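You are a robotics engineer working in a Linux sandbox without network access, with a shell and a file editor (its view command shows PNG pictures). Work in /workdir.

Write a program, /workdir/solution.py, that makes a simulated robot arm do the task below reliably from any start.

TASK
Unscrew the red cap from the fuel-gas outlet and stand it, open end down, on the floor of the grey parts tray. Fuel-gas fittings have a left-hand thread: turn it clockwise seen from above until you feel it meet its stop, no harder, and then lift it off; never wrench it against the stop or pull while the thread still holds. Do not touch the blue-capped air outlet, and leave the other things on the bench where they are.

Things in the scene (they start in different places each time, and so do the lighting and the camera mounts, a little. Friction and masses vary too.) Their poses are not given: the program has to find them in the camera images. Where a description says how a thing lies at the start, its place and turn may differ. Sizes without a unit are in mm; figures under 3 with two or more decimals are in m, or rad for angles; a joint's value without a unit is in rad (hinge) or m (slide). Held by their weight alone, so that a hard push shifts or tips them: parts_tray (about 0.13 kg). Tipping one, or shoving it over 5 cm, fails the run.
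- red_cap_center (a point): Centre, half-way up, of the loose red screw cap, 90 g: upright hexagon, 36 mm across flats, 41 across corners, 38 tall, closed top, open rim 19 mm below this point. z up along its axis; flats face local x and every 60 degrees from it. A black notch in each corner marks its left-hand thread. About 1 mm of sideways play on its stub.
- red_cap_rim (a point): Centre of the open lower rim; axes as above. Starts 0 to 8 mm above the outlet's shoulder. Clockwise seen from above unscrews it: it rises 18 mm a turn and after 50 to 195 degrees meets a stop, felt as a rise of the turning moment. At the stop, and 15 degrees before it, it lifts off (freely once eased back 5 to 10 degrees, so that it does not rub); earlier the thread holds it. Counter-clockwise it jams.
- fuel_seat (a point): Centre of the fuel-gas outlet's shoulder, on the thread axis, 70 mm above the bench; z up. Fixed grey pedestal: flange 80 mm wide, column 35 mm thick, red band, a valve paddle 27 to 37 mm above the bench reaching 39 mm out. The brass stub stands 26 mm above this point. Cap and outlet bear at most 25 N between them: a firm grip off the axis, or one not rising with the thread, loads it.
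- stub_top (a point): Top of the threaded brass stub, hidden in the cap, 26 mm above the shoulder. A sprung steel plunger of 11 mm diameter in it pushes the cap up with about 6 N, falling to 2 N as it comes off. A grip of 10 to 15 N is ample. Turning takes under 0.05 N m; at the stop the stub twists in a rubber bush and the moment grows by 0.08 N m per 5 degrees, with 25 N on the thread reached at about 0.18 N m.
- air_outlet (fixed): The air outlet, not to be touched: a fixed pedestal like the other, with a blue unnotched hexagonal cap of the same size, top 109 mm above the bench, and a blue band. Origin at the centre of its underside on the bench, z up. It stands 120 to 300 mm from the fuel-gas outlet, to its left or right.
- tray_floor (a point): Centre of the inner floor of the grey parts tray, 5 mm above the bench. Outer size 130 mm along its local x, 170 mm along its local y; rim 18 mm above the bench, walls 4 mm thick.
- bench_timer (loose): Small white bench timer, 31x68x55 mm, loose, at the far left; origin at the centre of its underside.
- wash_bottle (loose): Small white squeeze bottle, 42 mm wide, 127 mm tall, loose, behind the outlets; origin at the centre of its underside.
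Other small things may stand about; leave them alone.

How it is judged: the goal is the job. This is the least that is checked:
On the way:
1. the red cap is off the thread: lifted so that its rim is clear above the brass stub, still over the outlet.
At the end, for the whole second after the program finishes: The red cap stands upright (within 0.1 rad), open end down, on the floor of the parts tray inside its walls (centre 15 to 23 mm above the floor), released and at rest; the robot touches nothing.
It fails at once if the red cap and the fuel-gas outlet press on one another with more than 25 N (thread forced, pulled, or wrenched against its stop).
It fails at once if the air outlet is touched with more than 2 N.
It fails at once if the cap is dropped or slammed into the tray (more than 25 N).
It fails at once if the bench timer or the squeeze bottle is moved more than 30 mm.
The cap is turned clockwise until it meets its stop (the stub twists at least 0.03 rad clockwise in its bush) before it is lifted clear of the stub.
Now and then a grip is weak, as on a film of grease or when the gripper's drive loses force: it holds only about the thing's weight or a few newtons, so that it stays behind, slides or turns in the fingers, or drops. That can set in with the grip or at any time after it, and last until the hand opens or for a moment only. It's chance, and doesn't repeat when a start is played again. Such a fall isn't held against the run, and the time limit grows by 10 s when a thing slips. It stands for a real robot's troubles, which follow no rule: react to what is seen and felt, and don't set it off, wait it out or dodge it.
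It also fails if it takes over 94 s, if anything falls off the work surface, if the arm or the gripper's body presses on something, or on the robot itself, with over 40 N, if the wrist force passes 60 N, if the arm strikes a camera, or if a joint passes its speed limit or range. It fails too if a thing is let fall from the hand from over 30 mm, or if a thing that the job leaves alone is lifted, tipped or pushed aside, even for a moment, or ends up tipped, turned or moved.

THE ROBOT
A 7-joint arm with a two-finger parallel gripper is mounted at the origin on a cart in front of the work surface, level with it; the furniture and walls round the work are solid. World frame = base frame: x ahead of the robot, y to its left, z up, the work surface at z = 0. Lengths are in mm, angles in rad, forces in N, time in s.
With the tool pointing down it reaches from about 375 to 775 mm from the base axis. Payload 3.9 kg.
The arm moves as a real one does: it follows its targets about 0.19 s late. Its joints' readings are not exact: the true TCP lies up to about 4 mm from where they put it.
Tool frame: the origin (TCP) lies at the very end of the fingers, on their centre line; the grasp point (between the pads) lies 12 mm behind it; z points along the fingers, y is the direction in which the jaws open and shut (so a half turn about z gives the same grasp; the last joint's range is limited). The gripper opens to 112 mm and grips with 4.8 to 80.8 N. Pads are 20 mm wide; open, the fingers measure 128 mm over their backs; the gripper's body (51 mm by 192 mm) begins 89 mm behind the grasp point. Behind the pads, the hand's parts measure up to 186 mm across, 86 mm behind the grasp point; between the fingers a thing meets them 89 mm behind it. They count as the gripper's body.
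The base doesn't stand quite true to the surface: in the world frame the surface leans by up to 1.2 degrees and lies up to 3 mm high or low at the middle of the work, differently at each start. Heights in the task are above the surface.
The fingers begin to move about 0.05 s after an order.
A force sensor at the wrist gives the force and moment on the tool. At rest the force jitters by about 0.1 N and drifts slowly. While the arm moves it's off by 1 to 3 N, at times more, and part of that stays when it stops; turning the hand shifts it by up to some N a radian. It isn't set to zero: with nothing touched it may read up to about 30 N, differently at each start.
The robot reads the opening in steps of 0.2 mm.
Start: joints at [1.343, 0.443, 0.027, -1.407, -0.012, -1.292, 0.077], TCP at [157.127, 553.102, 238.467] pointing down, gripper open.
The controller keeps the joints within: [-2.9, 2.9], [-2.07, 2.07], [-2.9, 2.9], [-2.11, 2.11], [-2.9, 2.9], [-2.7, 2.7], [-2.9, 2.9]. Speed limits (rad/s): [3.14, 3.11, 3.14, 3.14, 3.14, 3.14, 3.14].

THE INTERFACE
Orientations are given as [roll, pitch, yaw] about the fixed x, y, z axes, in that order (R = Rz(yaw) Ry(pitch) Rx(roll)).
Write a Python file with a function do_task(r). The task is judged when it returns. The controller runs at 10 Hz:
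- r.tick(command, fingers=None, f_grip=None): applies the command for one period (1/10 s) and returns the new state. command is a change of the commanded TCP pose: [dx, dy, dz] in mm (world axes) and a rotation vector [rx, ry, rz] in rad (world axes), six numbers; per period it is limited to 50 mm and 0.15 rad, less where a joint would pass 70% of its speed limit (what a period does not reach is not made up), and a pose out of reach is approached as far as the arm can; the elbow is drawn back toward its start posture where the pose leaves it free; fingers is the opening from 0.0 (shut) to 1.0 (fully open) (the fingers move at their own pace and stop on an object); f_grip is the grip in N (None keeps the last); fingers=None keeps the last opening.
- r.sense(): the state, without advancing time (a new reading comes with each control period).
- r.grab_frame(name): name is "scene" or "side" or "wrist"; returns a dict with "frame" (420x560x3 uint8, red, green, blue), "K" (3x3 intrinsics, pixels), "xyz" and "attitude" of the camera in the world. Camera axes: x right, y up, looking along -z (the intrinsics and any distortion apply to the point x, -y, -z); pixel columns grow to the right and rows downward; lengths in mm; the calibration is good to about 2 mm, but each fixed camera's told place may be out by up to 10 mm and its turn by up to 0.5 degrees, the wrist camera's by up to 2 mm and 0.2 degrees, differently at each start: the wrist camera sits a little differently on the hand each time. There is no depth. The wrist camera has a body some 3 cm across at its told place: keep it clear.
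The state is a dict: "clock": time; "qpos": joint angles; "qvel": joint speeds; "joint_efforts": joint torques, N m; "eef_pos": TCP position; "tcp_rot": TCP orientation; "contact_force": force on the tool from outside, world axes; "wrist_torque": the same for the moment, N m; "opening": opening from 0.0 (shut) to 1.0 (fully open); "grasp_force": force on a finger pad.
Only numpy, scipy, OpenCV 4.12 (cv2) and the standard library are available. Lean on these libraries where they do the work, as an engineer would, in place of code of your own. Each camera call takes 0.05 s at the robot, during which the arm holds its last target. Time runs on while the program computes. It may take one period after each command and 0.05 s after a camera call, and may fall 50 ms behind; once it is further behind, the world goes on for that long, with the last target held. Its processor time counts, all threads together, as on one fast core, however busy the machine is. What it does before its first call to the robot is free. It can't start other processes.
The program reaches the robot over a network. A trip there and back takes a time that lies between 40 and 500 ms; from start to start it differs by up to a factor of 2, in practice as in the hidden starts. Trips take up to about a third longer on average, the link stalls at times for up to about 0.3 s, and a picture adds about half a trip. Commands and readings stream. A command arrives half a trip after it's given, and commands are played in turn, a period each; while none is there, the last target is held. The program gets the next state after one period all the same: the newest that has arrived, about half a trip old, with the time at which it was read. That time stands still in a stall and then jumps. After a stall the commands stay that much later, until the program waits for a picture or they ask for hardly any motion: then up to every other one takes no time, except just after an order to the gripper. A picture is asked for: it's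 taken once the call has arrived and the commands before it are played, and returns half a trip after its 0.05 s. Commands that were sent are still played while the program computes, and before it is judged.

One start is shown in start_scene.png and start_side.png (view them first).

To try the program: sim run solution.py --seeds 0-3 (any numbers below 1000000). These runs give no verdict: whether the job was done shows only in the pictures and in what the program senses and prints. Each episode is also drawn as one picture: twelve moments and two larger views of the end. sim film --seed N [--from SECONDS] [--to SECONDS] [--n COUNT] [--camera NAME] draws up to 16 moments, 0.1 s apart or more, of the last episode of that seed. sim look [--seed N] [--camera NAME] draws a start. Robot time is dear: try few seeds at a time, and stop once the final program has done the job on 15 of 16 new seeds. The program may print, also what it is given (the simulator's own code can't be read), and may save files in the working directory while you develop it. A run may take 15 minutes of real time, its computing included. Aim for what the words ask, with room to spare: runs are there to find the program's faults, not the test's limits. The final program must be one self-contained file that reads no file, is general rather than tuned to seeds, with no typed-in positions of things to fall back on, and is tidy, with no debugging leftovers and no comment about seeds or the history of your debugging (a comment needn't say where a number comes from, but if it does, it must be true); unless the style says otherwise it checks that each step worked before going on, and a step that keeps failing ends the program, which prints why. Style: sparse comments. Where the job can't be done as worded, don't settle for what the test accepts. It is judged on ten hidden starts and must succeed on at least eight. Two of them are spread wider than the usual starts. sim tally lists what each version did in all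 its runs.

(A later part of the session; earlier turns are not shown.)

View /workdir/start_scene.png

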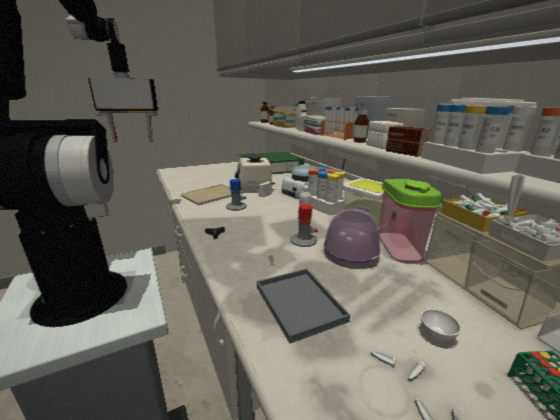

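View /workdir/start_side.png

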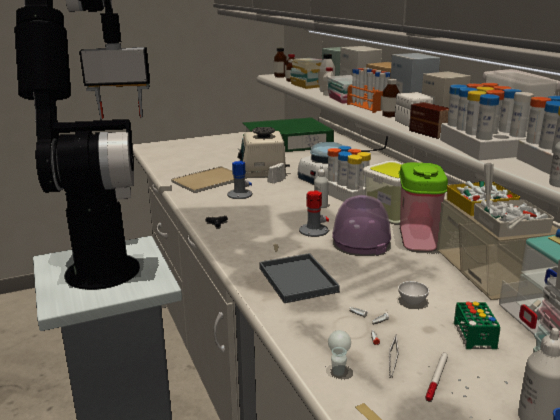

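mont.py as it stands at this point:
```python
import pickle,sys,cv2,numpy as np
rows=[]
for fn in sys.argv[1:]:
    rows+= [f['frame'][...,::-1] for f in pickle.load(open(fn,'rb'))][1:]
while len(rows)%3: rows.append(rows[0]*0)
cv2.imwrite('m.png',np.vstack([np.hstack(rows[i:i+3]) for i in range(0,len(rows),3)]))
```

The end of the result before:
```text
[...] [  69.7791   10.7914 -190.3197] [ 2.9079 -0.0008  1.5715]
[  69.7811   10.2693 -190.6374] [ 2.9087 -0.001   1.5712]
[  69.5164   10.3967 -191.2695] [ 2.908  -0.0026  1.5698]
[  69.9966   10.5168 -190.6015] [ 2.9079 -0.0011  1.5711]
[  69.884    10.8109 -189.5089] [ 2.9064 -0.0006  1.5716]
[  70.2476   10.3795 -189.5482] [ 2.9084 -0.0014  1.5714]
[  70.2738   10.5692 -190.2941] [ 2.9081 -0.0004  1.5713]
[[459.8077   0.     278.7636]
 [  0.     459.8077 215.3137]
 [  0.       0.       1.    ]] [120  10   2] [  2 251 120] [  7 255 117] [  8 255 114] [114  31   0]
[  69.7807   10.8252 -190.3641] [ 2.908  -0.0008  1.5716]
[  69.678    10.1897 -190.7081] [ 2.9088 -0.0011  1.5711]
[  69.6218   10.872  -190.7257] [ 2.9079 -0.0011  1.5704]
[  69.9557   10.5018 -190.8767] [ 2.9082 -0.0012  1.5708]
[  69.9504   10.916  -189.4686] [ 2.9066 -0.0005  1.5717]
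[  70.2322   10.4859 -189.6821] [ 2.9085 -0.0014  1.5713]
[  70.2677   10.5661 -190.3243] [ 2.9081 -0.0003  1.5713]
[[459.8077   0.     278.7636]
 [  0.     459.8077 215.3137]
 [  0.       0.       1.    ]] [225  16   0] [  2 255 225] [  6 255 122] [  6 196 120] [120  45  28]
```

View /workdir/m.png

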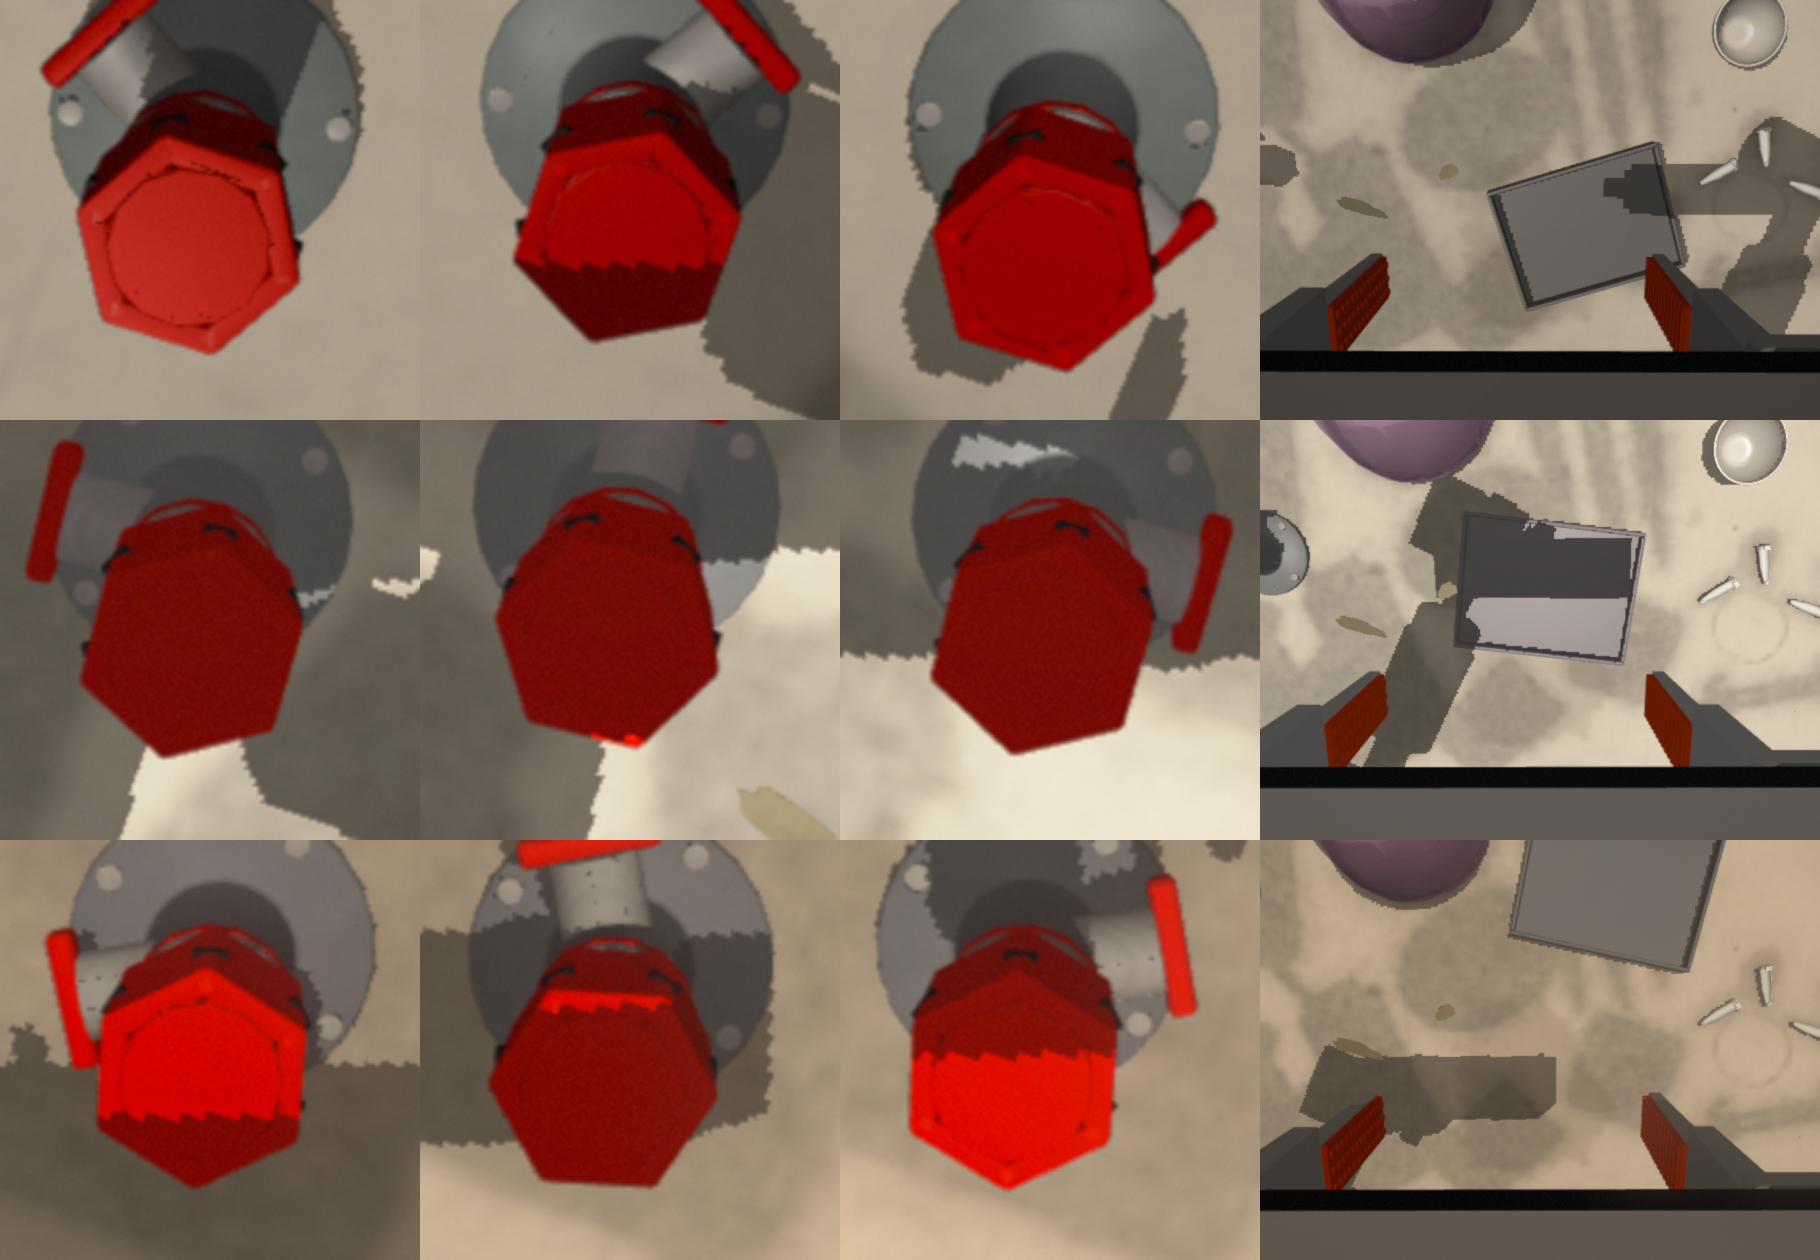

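```bash
cd /workdir; cat > vis.py <<'E'
"""Unscrew the red left-hand cap from the fuel-gas outlet and stand it in the parts tray."""
import cv2
import numpy as np
from scipy.ndimage import map_coordinates
from scipy.optimize import least_squares
from scipy.spatial.transform import Rotation as Rot

DEG = np.pi / 180
UP = np.array([0.0, 0.0, 1.0])
JAW = 112.0
CAP_FLATS, CAP_CORNERS, CAP_HEIGHT = 36.0, 41.4, 38.0
SEAT_Z, STUB_HEIGHT = 70.0, 26.0
LEAD = 18.0 / (2 * np.pi)
TRAY_HALF, TRAY_RIM_Z, TRAY_FLOOR_Z, TRAY_WALL = np.array([65.0, 85.0]), 18.0, 5.0, 4.0
CAP_POINTS = np.array([[CAP_CORNERS / 2 * np.cos(a), CAP_CORNERS / 2 * np.sin(a), z]
                       for z in (CAP_HEIGHT / 2, -CAP_HEIGHT / 2)
                       for a in np.arange(30, 360, 60) * DEG])


class Failure(Exception):
    pass


def wrap(angle, period):
    return (angle + period / 2) % period - period / 2


def about_z(yaw):
    return Rot.from_rotvec(yaw * UP)


def reachable(p):
    return p[0] > 250 and 330 < np.hypot(p[0], p[1]) < 800


class View:
    """One picture with its camera geometry."""

    def __init__(self, shot):
        self.rgb = shot["frame"].astype(np.float32)
        self.K = np.asarray(shot["K"], float)
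        self.pos = np.asarray(shot["xyz"], float)
        self.axes = Rot.from_euler("xyz", shot["attitude"]).as_matrix() * [1, -1, -1]
        red, green, blue = cv2.split(self.rgb)
        self.redness = (red - np.maximum(green, blue)) / (red + 12)

    def project(self, points, shift=0.0):
        q = ((points - self.pos) @ self.axes - shift) @ self.K.T
        return q[..., :2] / q[..., 2:]

    def on_plane(self, pixel, z):
        ray = self.axes @ np.linalg.solve(self.K, [pixel[0], pixel[1], 1.0])
        return self.pos + ray * (z - self.pos[2]) / ray[2]

    def mm_per_pixel(self, point):
        return (point - self.pos) @ self.axes[:, 2] / self.K[0, 0]

    def red_blobs(self, z):
        """Red patches taken to lie at height z, as (place, area in mm^2, thickness in mm)."""
        mask = (self.redness > 0.55).astype(np.uint8)
        count, labels, stats, centres = cv2.connectedComponentsWithStats(mask)
        depth = cv2.distanceTransform(mask, cv2.DIST_L2, 5)
        blobs = []
        for i in range(1, count):
            if stats[i, cv2.CC_STAT_AREA] >= 15:
                place = self.on_plane(centres[i], z)
                scale = self.mm_per_pixel(place)
                if scale > 0 and reachable(place):
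                    blobs.append((place, stats[i, cv2.CC_STAT_AREA] * scale ** 2,
                                  2 * depth[labels == i].max() * scale))
        return blobs

    def red_edge_distance(self):
        """Signed distance in pixels to the edge of the red regions, negative inside."""
        mask = (self.redness > 0.45).astype(np.uint8)
        coarse = (cv2.distanceTransform(1 - mask, cv2.DIST_L2, 5)
                  - cv2.distanceTransform(mask, cv2.DIST_L2, 5))
        fine = np.clip((0.45 - self.redness) / 0.4, -1, 1)
        return np.where(np.abs(coarse) <= 1, fine, coarse - 0.5 * np.sign(coarse))


def sample(image, pixels):
    return map_coordinates(image, [pixels[..., 1], pixels[..., 0]], order=1, mode="nearest")


def cap_outline(view, centre, turn, with_rim):
    """Points of the cap, in its own frame, that lie on its silhouette."""
    pixels = view.project(centre + turn.apply(CAP_POINTS))
    hull = cv2.convexHull(pixels.astype(np.float32), returnPoints=False).ravel()
    points = []
    for a, b in zip(hull, np.roll(hull, 1)):
        if with_rim or min(a, b) < 6:
            count = int(np.linalg.norm(pixels[a] - pixels[b]) / 3)
            points.append(np.linspace(CAP_POINTS[a], CAP_POINTS[b], count + 3)[1:-1])
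    return np.vstack(points)


def fit_upright_cap(views, centre, yaws=(0.0, 20 * DEG, 40 * DEG)):
    fields = [v.red_edge_distance() for v in views]

    def misses(x, outlines):
        turn = about_z(x[3]).as_matrix()
        shift = np.array([x[4], x[5], 0.0])
        edges = [sample(f, v.project(x[:3] + o @ turn.T, shift)) for v, f, o in zip(views, fields, outlines)]
        return np.concatenate(edges + [x[4:] / 2, [(x[2] - centre[2]) / 6]])

    fits = []
    for yaw in yaws:
        x = np.r_[centre, yaw, 0.0, 0.0]
        for softness in (4.0, 0.6):
            outlines = [cap_outline(v, x[:3], about_z(x[3]), False) for v in views]
            fit = least_squares(misses, x, args=(outlines,), loss="cauchy", f_scale=softness,
                                x_scale=[1, 1, 3, 0.05, 1, 1], max_nfev=25, ftol=1e-4)
            x = fit.x
        fits.append((np.mean(np.abs(fit.fun) < 1), x))
    return max(fits, key=lambda f: f[0])
E
cat > t1.py <<'E'
from vis import *
import pickle,glob,time
np.set_printoptions(precision=3,suppress=True)
R=[]
for fn in sorted(glob.glob('d/a_*')):
    D=pickle.load(open(fn,'rb')); V=[View(f) for f in D]
    for i in (0,1,2): print(i,[(b[0],round(b[1]),round(b[2])) for b in V[i].red_blobs(90)])
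    c=D[5]['s']['eef_pos']*[1,1,0]+[0,0,93]
    for idx in ([4],[5],[6],[7],[10],[5,7],[4,5,7],[4,5,6,7],[4,5,10]):
        t=time.time(); print(idx,*fit_upright_cap([V[i] for i in idx],c),round(time.time()-t,2))
    row=[]
    for i in (0,1,3):
        b=cv2.GaussianBlur(V[i].rgb,(0,0),1); ch=np.log((b[...,2]+5)/(b[...,:2].mean(2)+5)); ch-=np.median(ch)
        row.append(np.clip(ch*700+100,0,255))
    R.append(np.hstack(row))
cv2.imwrite('m.png',np.vstack(R))
E
python3 t1.py
```

View /workdir/m.png

```text
0 [(array([513.439, 368.692,  90.   ]), 1412, 32), (array([ 551.841, -547.979,   90.   ]), 50, 6), (array([ 544.392, -563.771,   90.   ]), 116, 6)]
1 [(array([528.982, 393.201,  90.   ]), 1621, 34), (array([488.53 , 283.686,  90.   ]), 141, 6), (array([ 362.003, -616.822,   90.   ]), 55, 7)]
2 [(array([535.156, 295.05 ,  90.   ]), 191, 7), (array([500.768, 336.776,  90.   ]), 1871, 42), (array([370.061, 310.844,  90.   ]), 2669, 37), (array([368.881,  19.604,  90.   ]), 2172, 32)]
[4] 0.9833333333333333 [505.074 333.953  97.447  -0.484  -1.222  -0.091] 0.03
[5] 1.0 [503.727 334.349  94.173  -0.475   0.225  -1.273] 0.03
[6] 0.9444444444444444 [503.331 329.946  97.433   0.568   0.002   0.526] 0.03
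[7] 0.9838709677419355 [508.267 329.089  96.362   0.578   0.476   0.15 ] 0.03
[10] 0.967741935483871 [507.473 329.867  96.62    0.573   0.043  -0.632] 0.03
[5, 7] 0.9669421487603306 [505.734 331.925  94.427  -0.469  -0.833  -3.959] 0.04
[4, 5, 7] 0.9127906976744186 [505.749 331.856  98.035   0.565  -0.988  -2.375] 0.06
[4, 5, 6, 7] 0.9173553719008265 [505.793 331.904  98.033  -0.482  -0.98   -2.291] 0.07
[4, 5, 10] 0.8895348837209303 [505.715 331.886  98.083   0.565  -0.959  -2.33 ] 0.05
0 [(array([492.242,  29.07 ,  90.   ]), 1330, 29), (array([ 564.689, -544.417,   90.   ]), 56, 6), (array([ 559.85 , -555.011,   90.   ]), 63, 6), (array([ 554.899, -565.892,   90.   ]), 66, 6)]
1 [(array([494.341,  13.366,  90.   ]), 1548, 37), (array([454.819, -70.962,  90.   ]), 108, 5), (array([ 350.313, -630.735,   90.   ]), 53, 7)]
2 [(array([535.197,  49.993,  90.   ]), 177, 7), (array([495.945,  30.332,  90.   ]), 1598, 40), (array([372.382, 312.56 ,  90.   ]), 2691, 38), (array([372.255,  19.774,  90.   ]), 2174, 33)]
[4] 0.9473684210526315 [496.282  33.103  93.338   0.103  -0.276   0.169] 0.02
[5] 0.9452054794520548 [496.531  33.292  93.13    0.107  -0.417   0.298] 0.02
[6] 1.0 [495.517  30.647  91.207   0.113   0.399   0.103] 0.03
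[7] 0.9583333333333334 [497.459  30.919  92.292   0.097  -0.432  -0.056] 0.03
[10] 0.9583333333333334 [498.22   30.831  92.275   0.095   0.247   0.31 ] 0.03
[5, 7] 0.9507042253521126 [497.035  32.099  92.668   0.102  -0.439  -1.093] 0.04
[4, 5, 7] 0.9487179487179487 [497.006  32.117  92.718   0.104  -0.465  -1.084] 0.05
[4, 5, 6, 7] 0.9563492063492064 [497.019  32.081  92.386   1.151  -0.453  -1.21 ] 0.06
[4, 5, 10] 0.9435897435897436 [497.006  32.138  92.265   1.151  -0.436  -1.241] 0.04
0 [(array([590.363,  70.064,  90.   ]), 1518, 34), (array([ 569.884, -559.453,   90.   ]), 206, 7), (array([ 378.547, -539.48 ,   90.   ]), 27, 3)]
1 [(array([584.49 ,  51.803,  90.   ]), 1676, 39), (array([542.399, -31.922,  90.   ]), 152, 5), (array([ 365.544, -619.819,   90.   ]), 62, 7)]
2 [(array([603.14 ,  93.993,  90.   ]), 157, 6), (array([583.463,  65.594,  90.   ]), 1404, 39), (array([370.65 , 315.475,  90.   ]), 2796, 38), (array([358.065,  18.359,  90.   ]), 1393, 26)]
[4] 0.9122807017543859 [583.119  67.469  97.26    0.301   0.439  -0.247] 0.03
[5] 0.8904109589041096 [582.961  68.21   96.046   0.298   0.571   0.264] 0.03
[6] 1.0 [580.564  66.086  92.985   0.305   0.191   0.1  ] 0.03
[7] 0.9315068493150684 [584.234  65.292  94.526   0.307   1.231  -0.949] 0.02
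[10] 0.958904109589041 [582.71   65.183  94.429   0.308  -0.237  -1.325] 0.03
[5, 7] 0.9090909090909091 [583.445  66.337  95.246   0.303   0.789  -1.839] 0.03
[4, 5, 7] 0.9086294416243654 [583.401  66.357  95.035   0.302   0.773  -1.957] 0.05
[4, 5, 6, 7] 0.9215686274509803 [583.432  66.413  94.915   0.302   0.754  -1.918] 0.05
[4, 5, 10] 0.9035532994923858 [583.388  66.399  95.      0.303   0.785  -1.932] 0.05
[ WARN:0@1.451] global loadsave.cpp:1063 imwrite_ Unsupported depth image for selected encoder is fallbacked to CV_8U.
```

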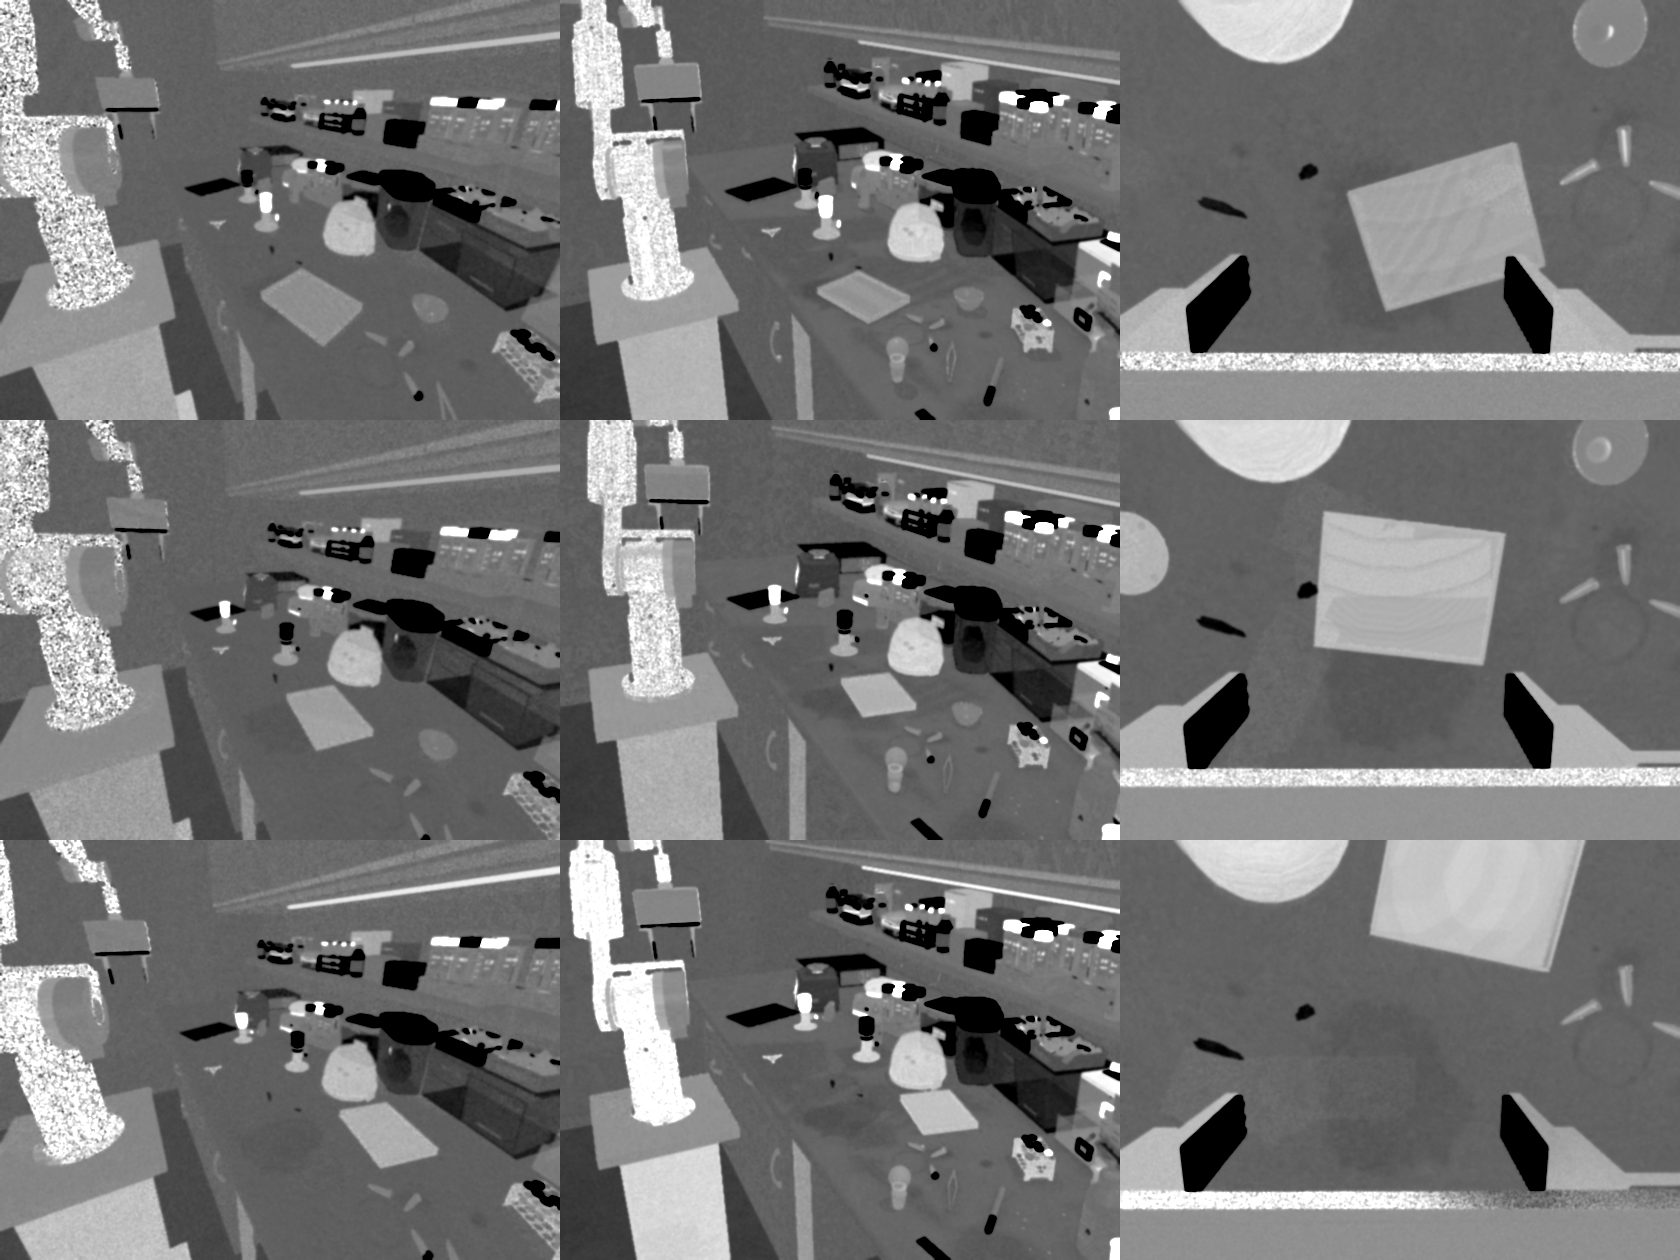

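```bash
cd /workdir; cat vis.py > p2.py; cat >> p2.py <<'E'
import pickle
np.set_printoptions(precision=3,suppress=True,linewidth=200)
def down(y): return Rot.from_euler('xyz',[np.pi,0,y])
def do_task(r):
    s=r.sense(); D=[]; L=[]
    st={'p':s['eef_pos'].copy(),'R':Rot.from_euler('xyz',s['tcp_rot']),'ph':'a'}
    def tick(c=np.zeros(6),**k):
        c=np.array(c,float); s=r.tick(c,**k); st['p']=st['p']+c[:3]; st['R']=Rot.from_rotvec(c[3:])*st['R']
        L.append(dict(s,p=st['p'],yaw=st['R'].as_euler('xyz')[2],ph=st['ph'])); return s
    def g(n):
        f=r.grab_frame(n); f['s']=r.sense(); f['n']=n; D.append(f); return View(f)
    def go(p,y,v=25,w=9):
        dp=np.array(p)-st['p']; dr=np.array([0,0,y-st['R'].as_euler('xyz')[2]]); dr+=(down(y)*(Rot.from_rotvec(dr)*st['R']).inv()).as_rotvec()
        n=int(max(np.linalg.norm(dp)/v,np.linalg.norm(dr)/.09,4))+1
        for q in np.diff((1-np.cos(np.linspace(0,np.pi,n+1)))/2): tick(np.r_[dp,dr]*q)
        for i in range(w): s=tick()
    c=max(g('scene').red_blobs(90),key=lambda b:b[2])[0]
    go([c[0],c[1],240],-1.2,w=0);go([c[0],c[1],190],-1.2); v0=g('wrist')
    c=min([b for b in v0.red_blobs(100) if b[2]>30],key=lambda b:np.linalg.norm(b[0]-c))[0]; c[2]=93
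    q,x=fit_upright_cap([v0],c)
    go([x[0],x[1],135],-1.2); v1=g('wrist')
    y=1.8+wrap(x[3]+np.pi/2-1.8,np.pi/3)
    st['ph']='free'
    go([x[0],x[1],135],y); v2=g('wrist')
    q,x=fit_upright_cap([v0,v1,v2],x[:3],[x[3]]); print(q,x)
    y=y+wrap(x[3]+np.pi/2-y,np.pi/3)
    st['ph']='desc'; tick(fingers=.55)
    go(x[:3]-10*UP,y,5,10); g('wrist')
    F0=np.mean([l['contact_force'] for l in L[-3:]],0)
    st['ph']='close'
    for o in np.linspace(.5,.28,8): tick(fingers=o,f_grip=13)
    for i in range(8): s=tick(fingers=0)
    g('wrist'); st['ph']='turn'; T=[]
    for i in range(210):
        F=s['contact_force']-F0
        d=np.clip((F-np.clip(F,[-3,-3,-2],[3,3,8]))*.02,-.2,.2)
        s=tick(np.r_[d+UP*LEAD*DEG,0,0,-DEG]); T.append(s['wrist_torque'][2])
        if i>20 and T[-1]-np.median(T[-14:-5])>.045: break
        if np.linalg.norm(F)>17: print('force');break
    print('turned',i); st['ph']='hold'
    for i in range(8): tick()
    st['ph']='back'
    for i in range(6): tick([0,0,-LEAD*DEG*2,0,0,2*DEG])
    for i in range(6): tick()
    g('wrist')
    st['ph']='open'
    for i in range(12): tick(fingers=.55)
    v=g('wrist'); g('side'); g('scene');print(fit_upright_cap([v],st['p']+10*UP), st['p'])
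    for i in range(10): tick(fingers=0)
    g('wrist')
    st['ph']='lift'
    for i in range(40):
        s=tick([0,0,.5 if i<12 else 1,0,0,0])
        if (s['contact_force']-F0)[2]<-8: break
    for i in range(6): tick()
    g('wrist');g('side');g('scene')
    k=int(D[0]['xyz'][0]*100)
    pickle.dump(D,open('d/b_%d.pk'%k,'wb'));pickle.dump(L,open('d/l_%d.pk'%k,'wb'))
E
sim run p2.py --seeds 1-2
cat > plot.py <<'E'
import pickle,sys,cv2,numpy as np
cols=[]
for fn in sys.argv[1:]:
    L=[l for l in pickle.load(open(fn,'rb')) if l['ph']!='a']; W=1700; H=125
    A=lambda k:np.array([l[k] for l in L]).reshape(len(L),-1)
    ye=(A('tcp_rot')[:,2:]-A('yaw')+np.pi)%(2*np.pi)-np.pi
    for nm,Y in (('F',A('contact_force')-A('contact_force')[0]),('Tz',A('wrist_torque')[:,2:]),('perr',np.clip(A('eef_pos')-A('p'),-3,3)),('yawerr',np.clip(ye*57.3,-5,5)),('open',np.clip(A('opening')*112,34,42)),('grip',A('grasp_force'))):
        im=np.full((H,W,3),255,np.uint8); lo,hi=Y.min(),Y.max()+1e-6; X=np.linspace(0,W-1,len(L))
        for i in range(1,len(L)):
            if L[i]['ph']!=L[i-1]['ph']: cv2.line(im,(int(X[i]),0),(int(X[i]),H),(200,200,200)); cv2.putText(im,L[i]['ph'],(int(X[i]),H-4),0,.4,(0,0,0))
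        for j in range(Y.shape[1]): cv2.polylines(im,[np.c_[X,(H-4)*(hi-Y[:,j])/(hi-lo)+2].astype(np.int32)],False,[(0,0,255),(0,150,0),(255,0,0)][j])
        cv2.putText(im,f'{nm} {lo:.3f}..{hi:.3f} n={len(L)}',(3,14),0,.5,(0,0,0)); im[-1]=0; cols.append(im)
cv2.imwrite('p.png',np.vstack(cols))
E
python3 plot.py d/l_*; python3 mont.py $(ls d/b_*|head -1)
```

View /workdir/p.png

View /workdir/m.png

```text
seed 1: ran (33.87 s)
  peaks (forces smoothed over 0.04 s; joint_speed as a share of its limit): {'wrist_N': 9.39, 'joint_speed': 0.4}
  printed:
    0.9073170731707317 [583.452  66.429  95.104   0.302   0.78   -1.929]
    turned 76
    (np.float64(0.9183673469387755), array([581.814,  67.057,  98.183,   0.214,  -0.335,  -1.489])) [583.439  66.429  87.783]
seed 2: ran (35.14 s)
  peaks (forces smoothed over 0.04 s; joint_speed as a share of its limit): {'wrist_N': 8.44, 'joint_speed': 0.41}
  printed:
    0.9411764705882353 [505.732 331.876  97.559   0.565  -1.018  -2.669]
    turned 91
    (np.float64(0.9285714285714286), array([504.77 , 330.203, 102.393,   0.219,   0.102,  -1.003])) [505.732 331.876  91.503]
seed 1 drawn, picture: /workdir/pics/film_6_1.png
seed 2 drawn, picture: /workdir/pics/film_6_2.png
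2 run
```

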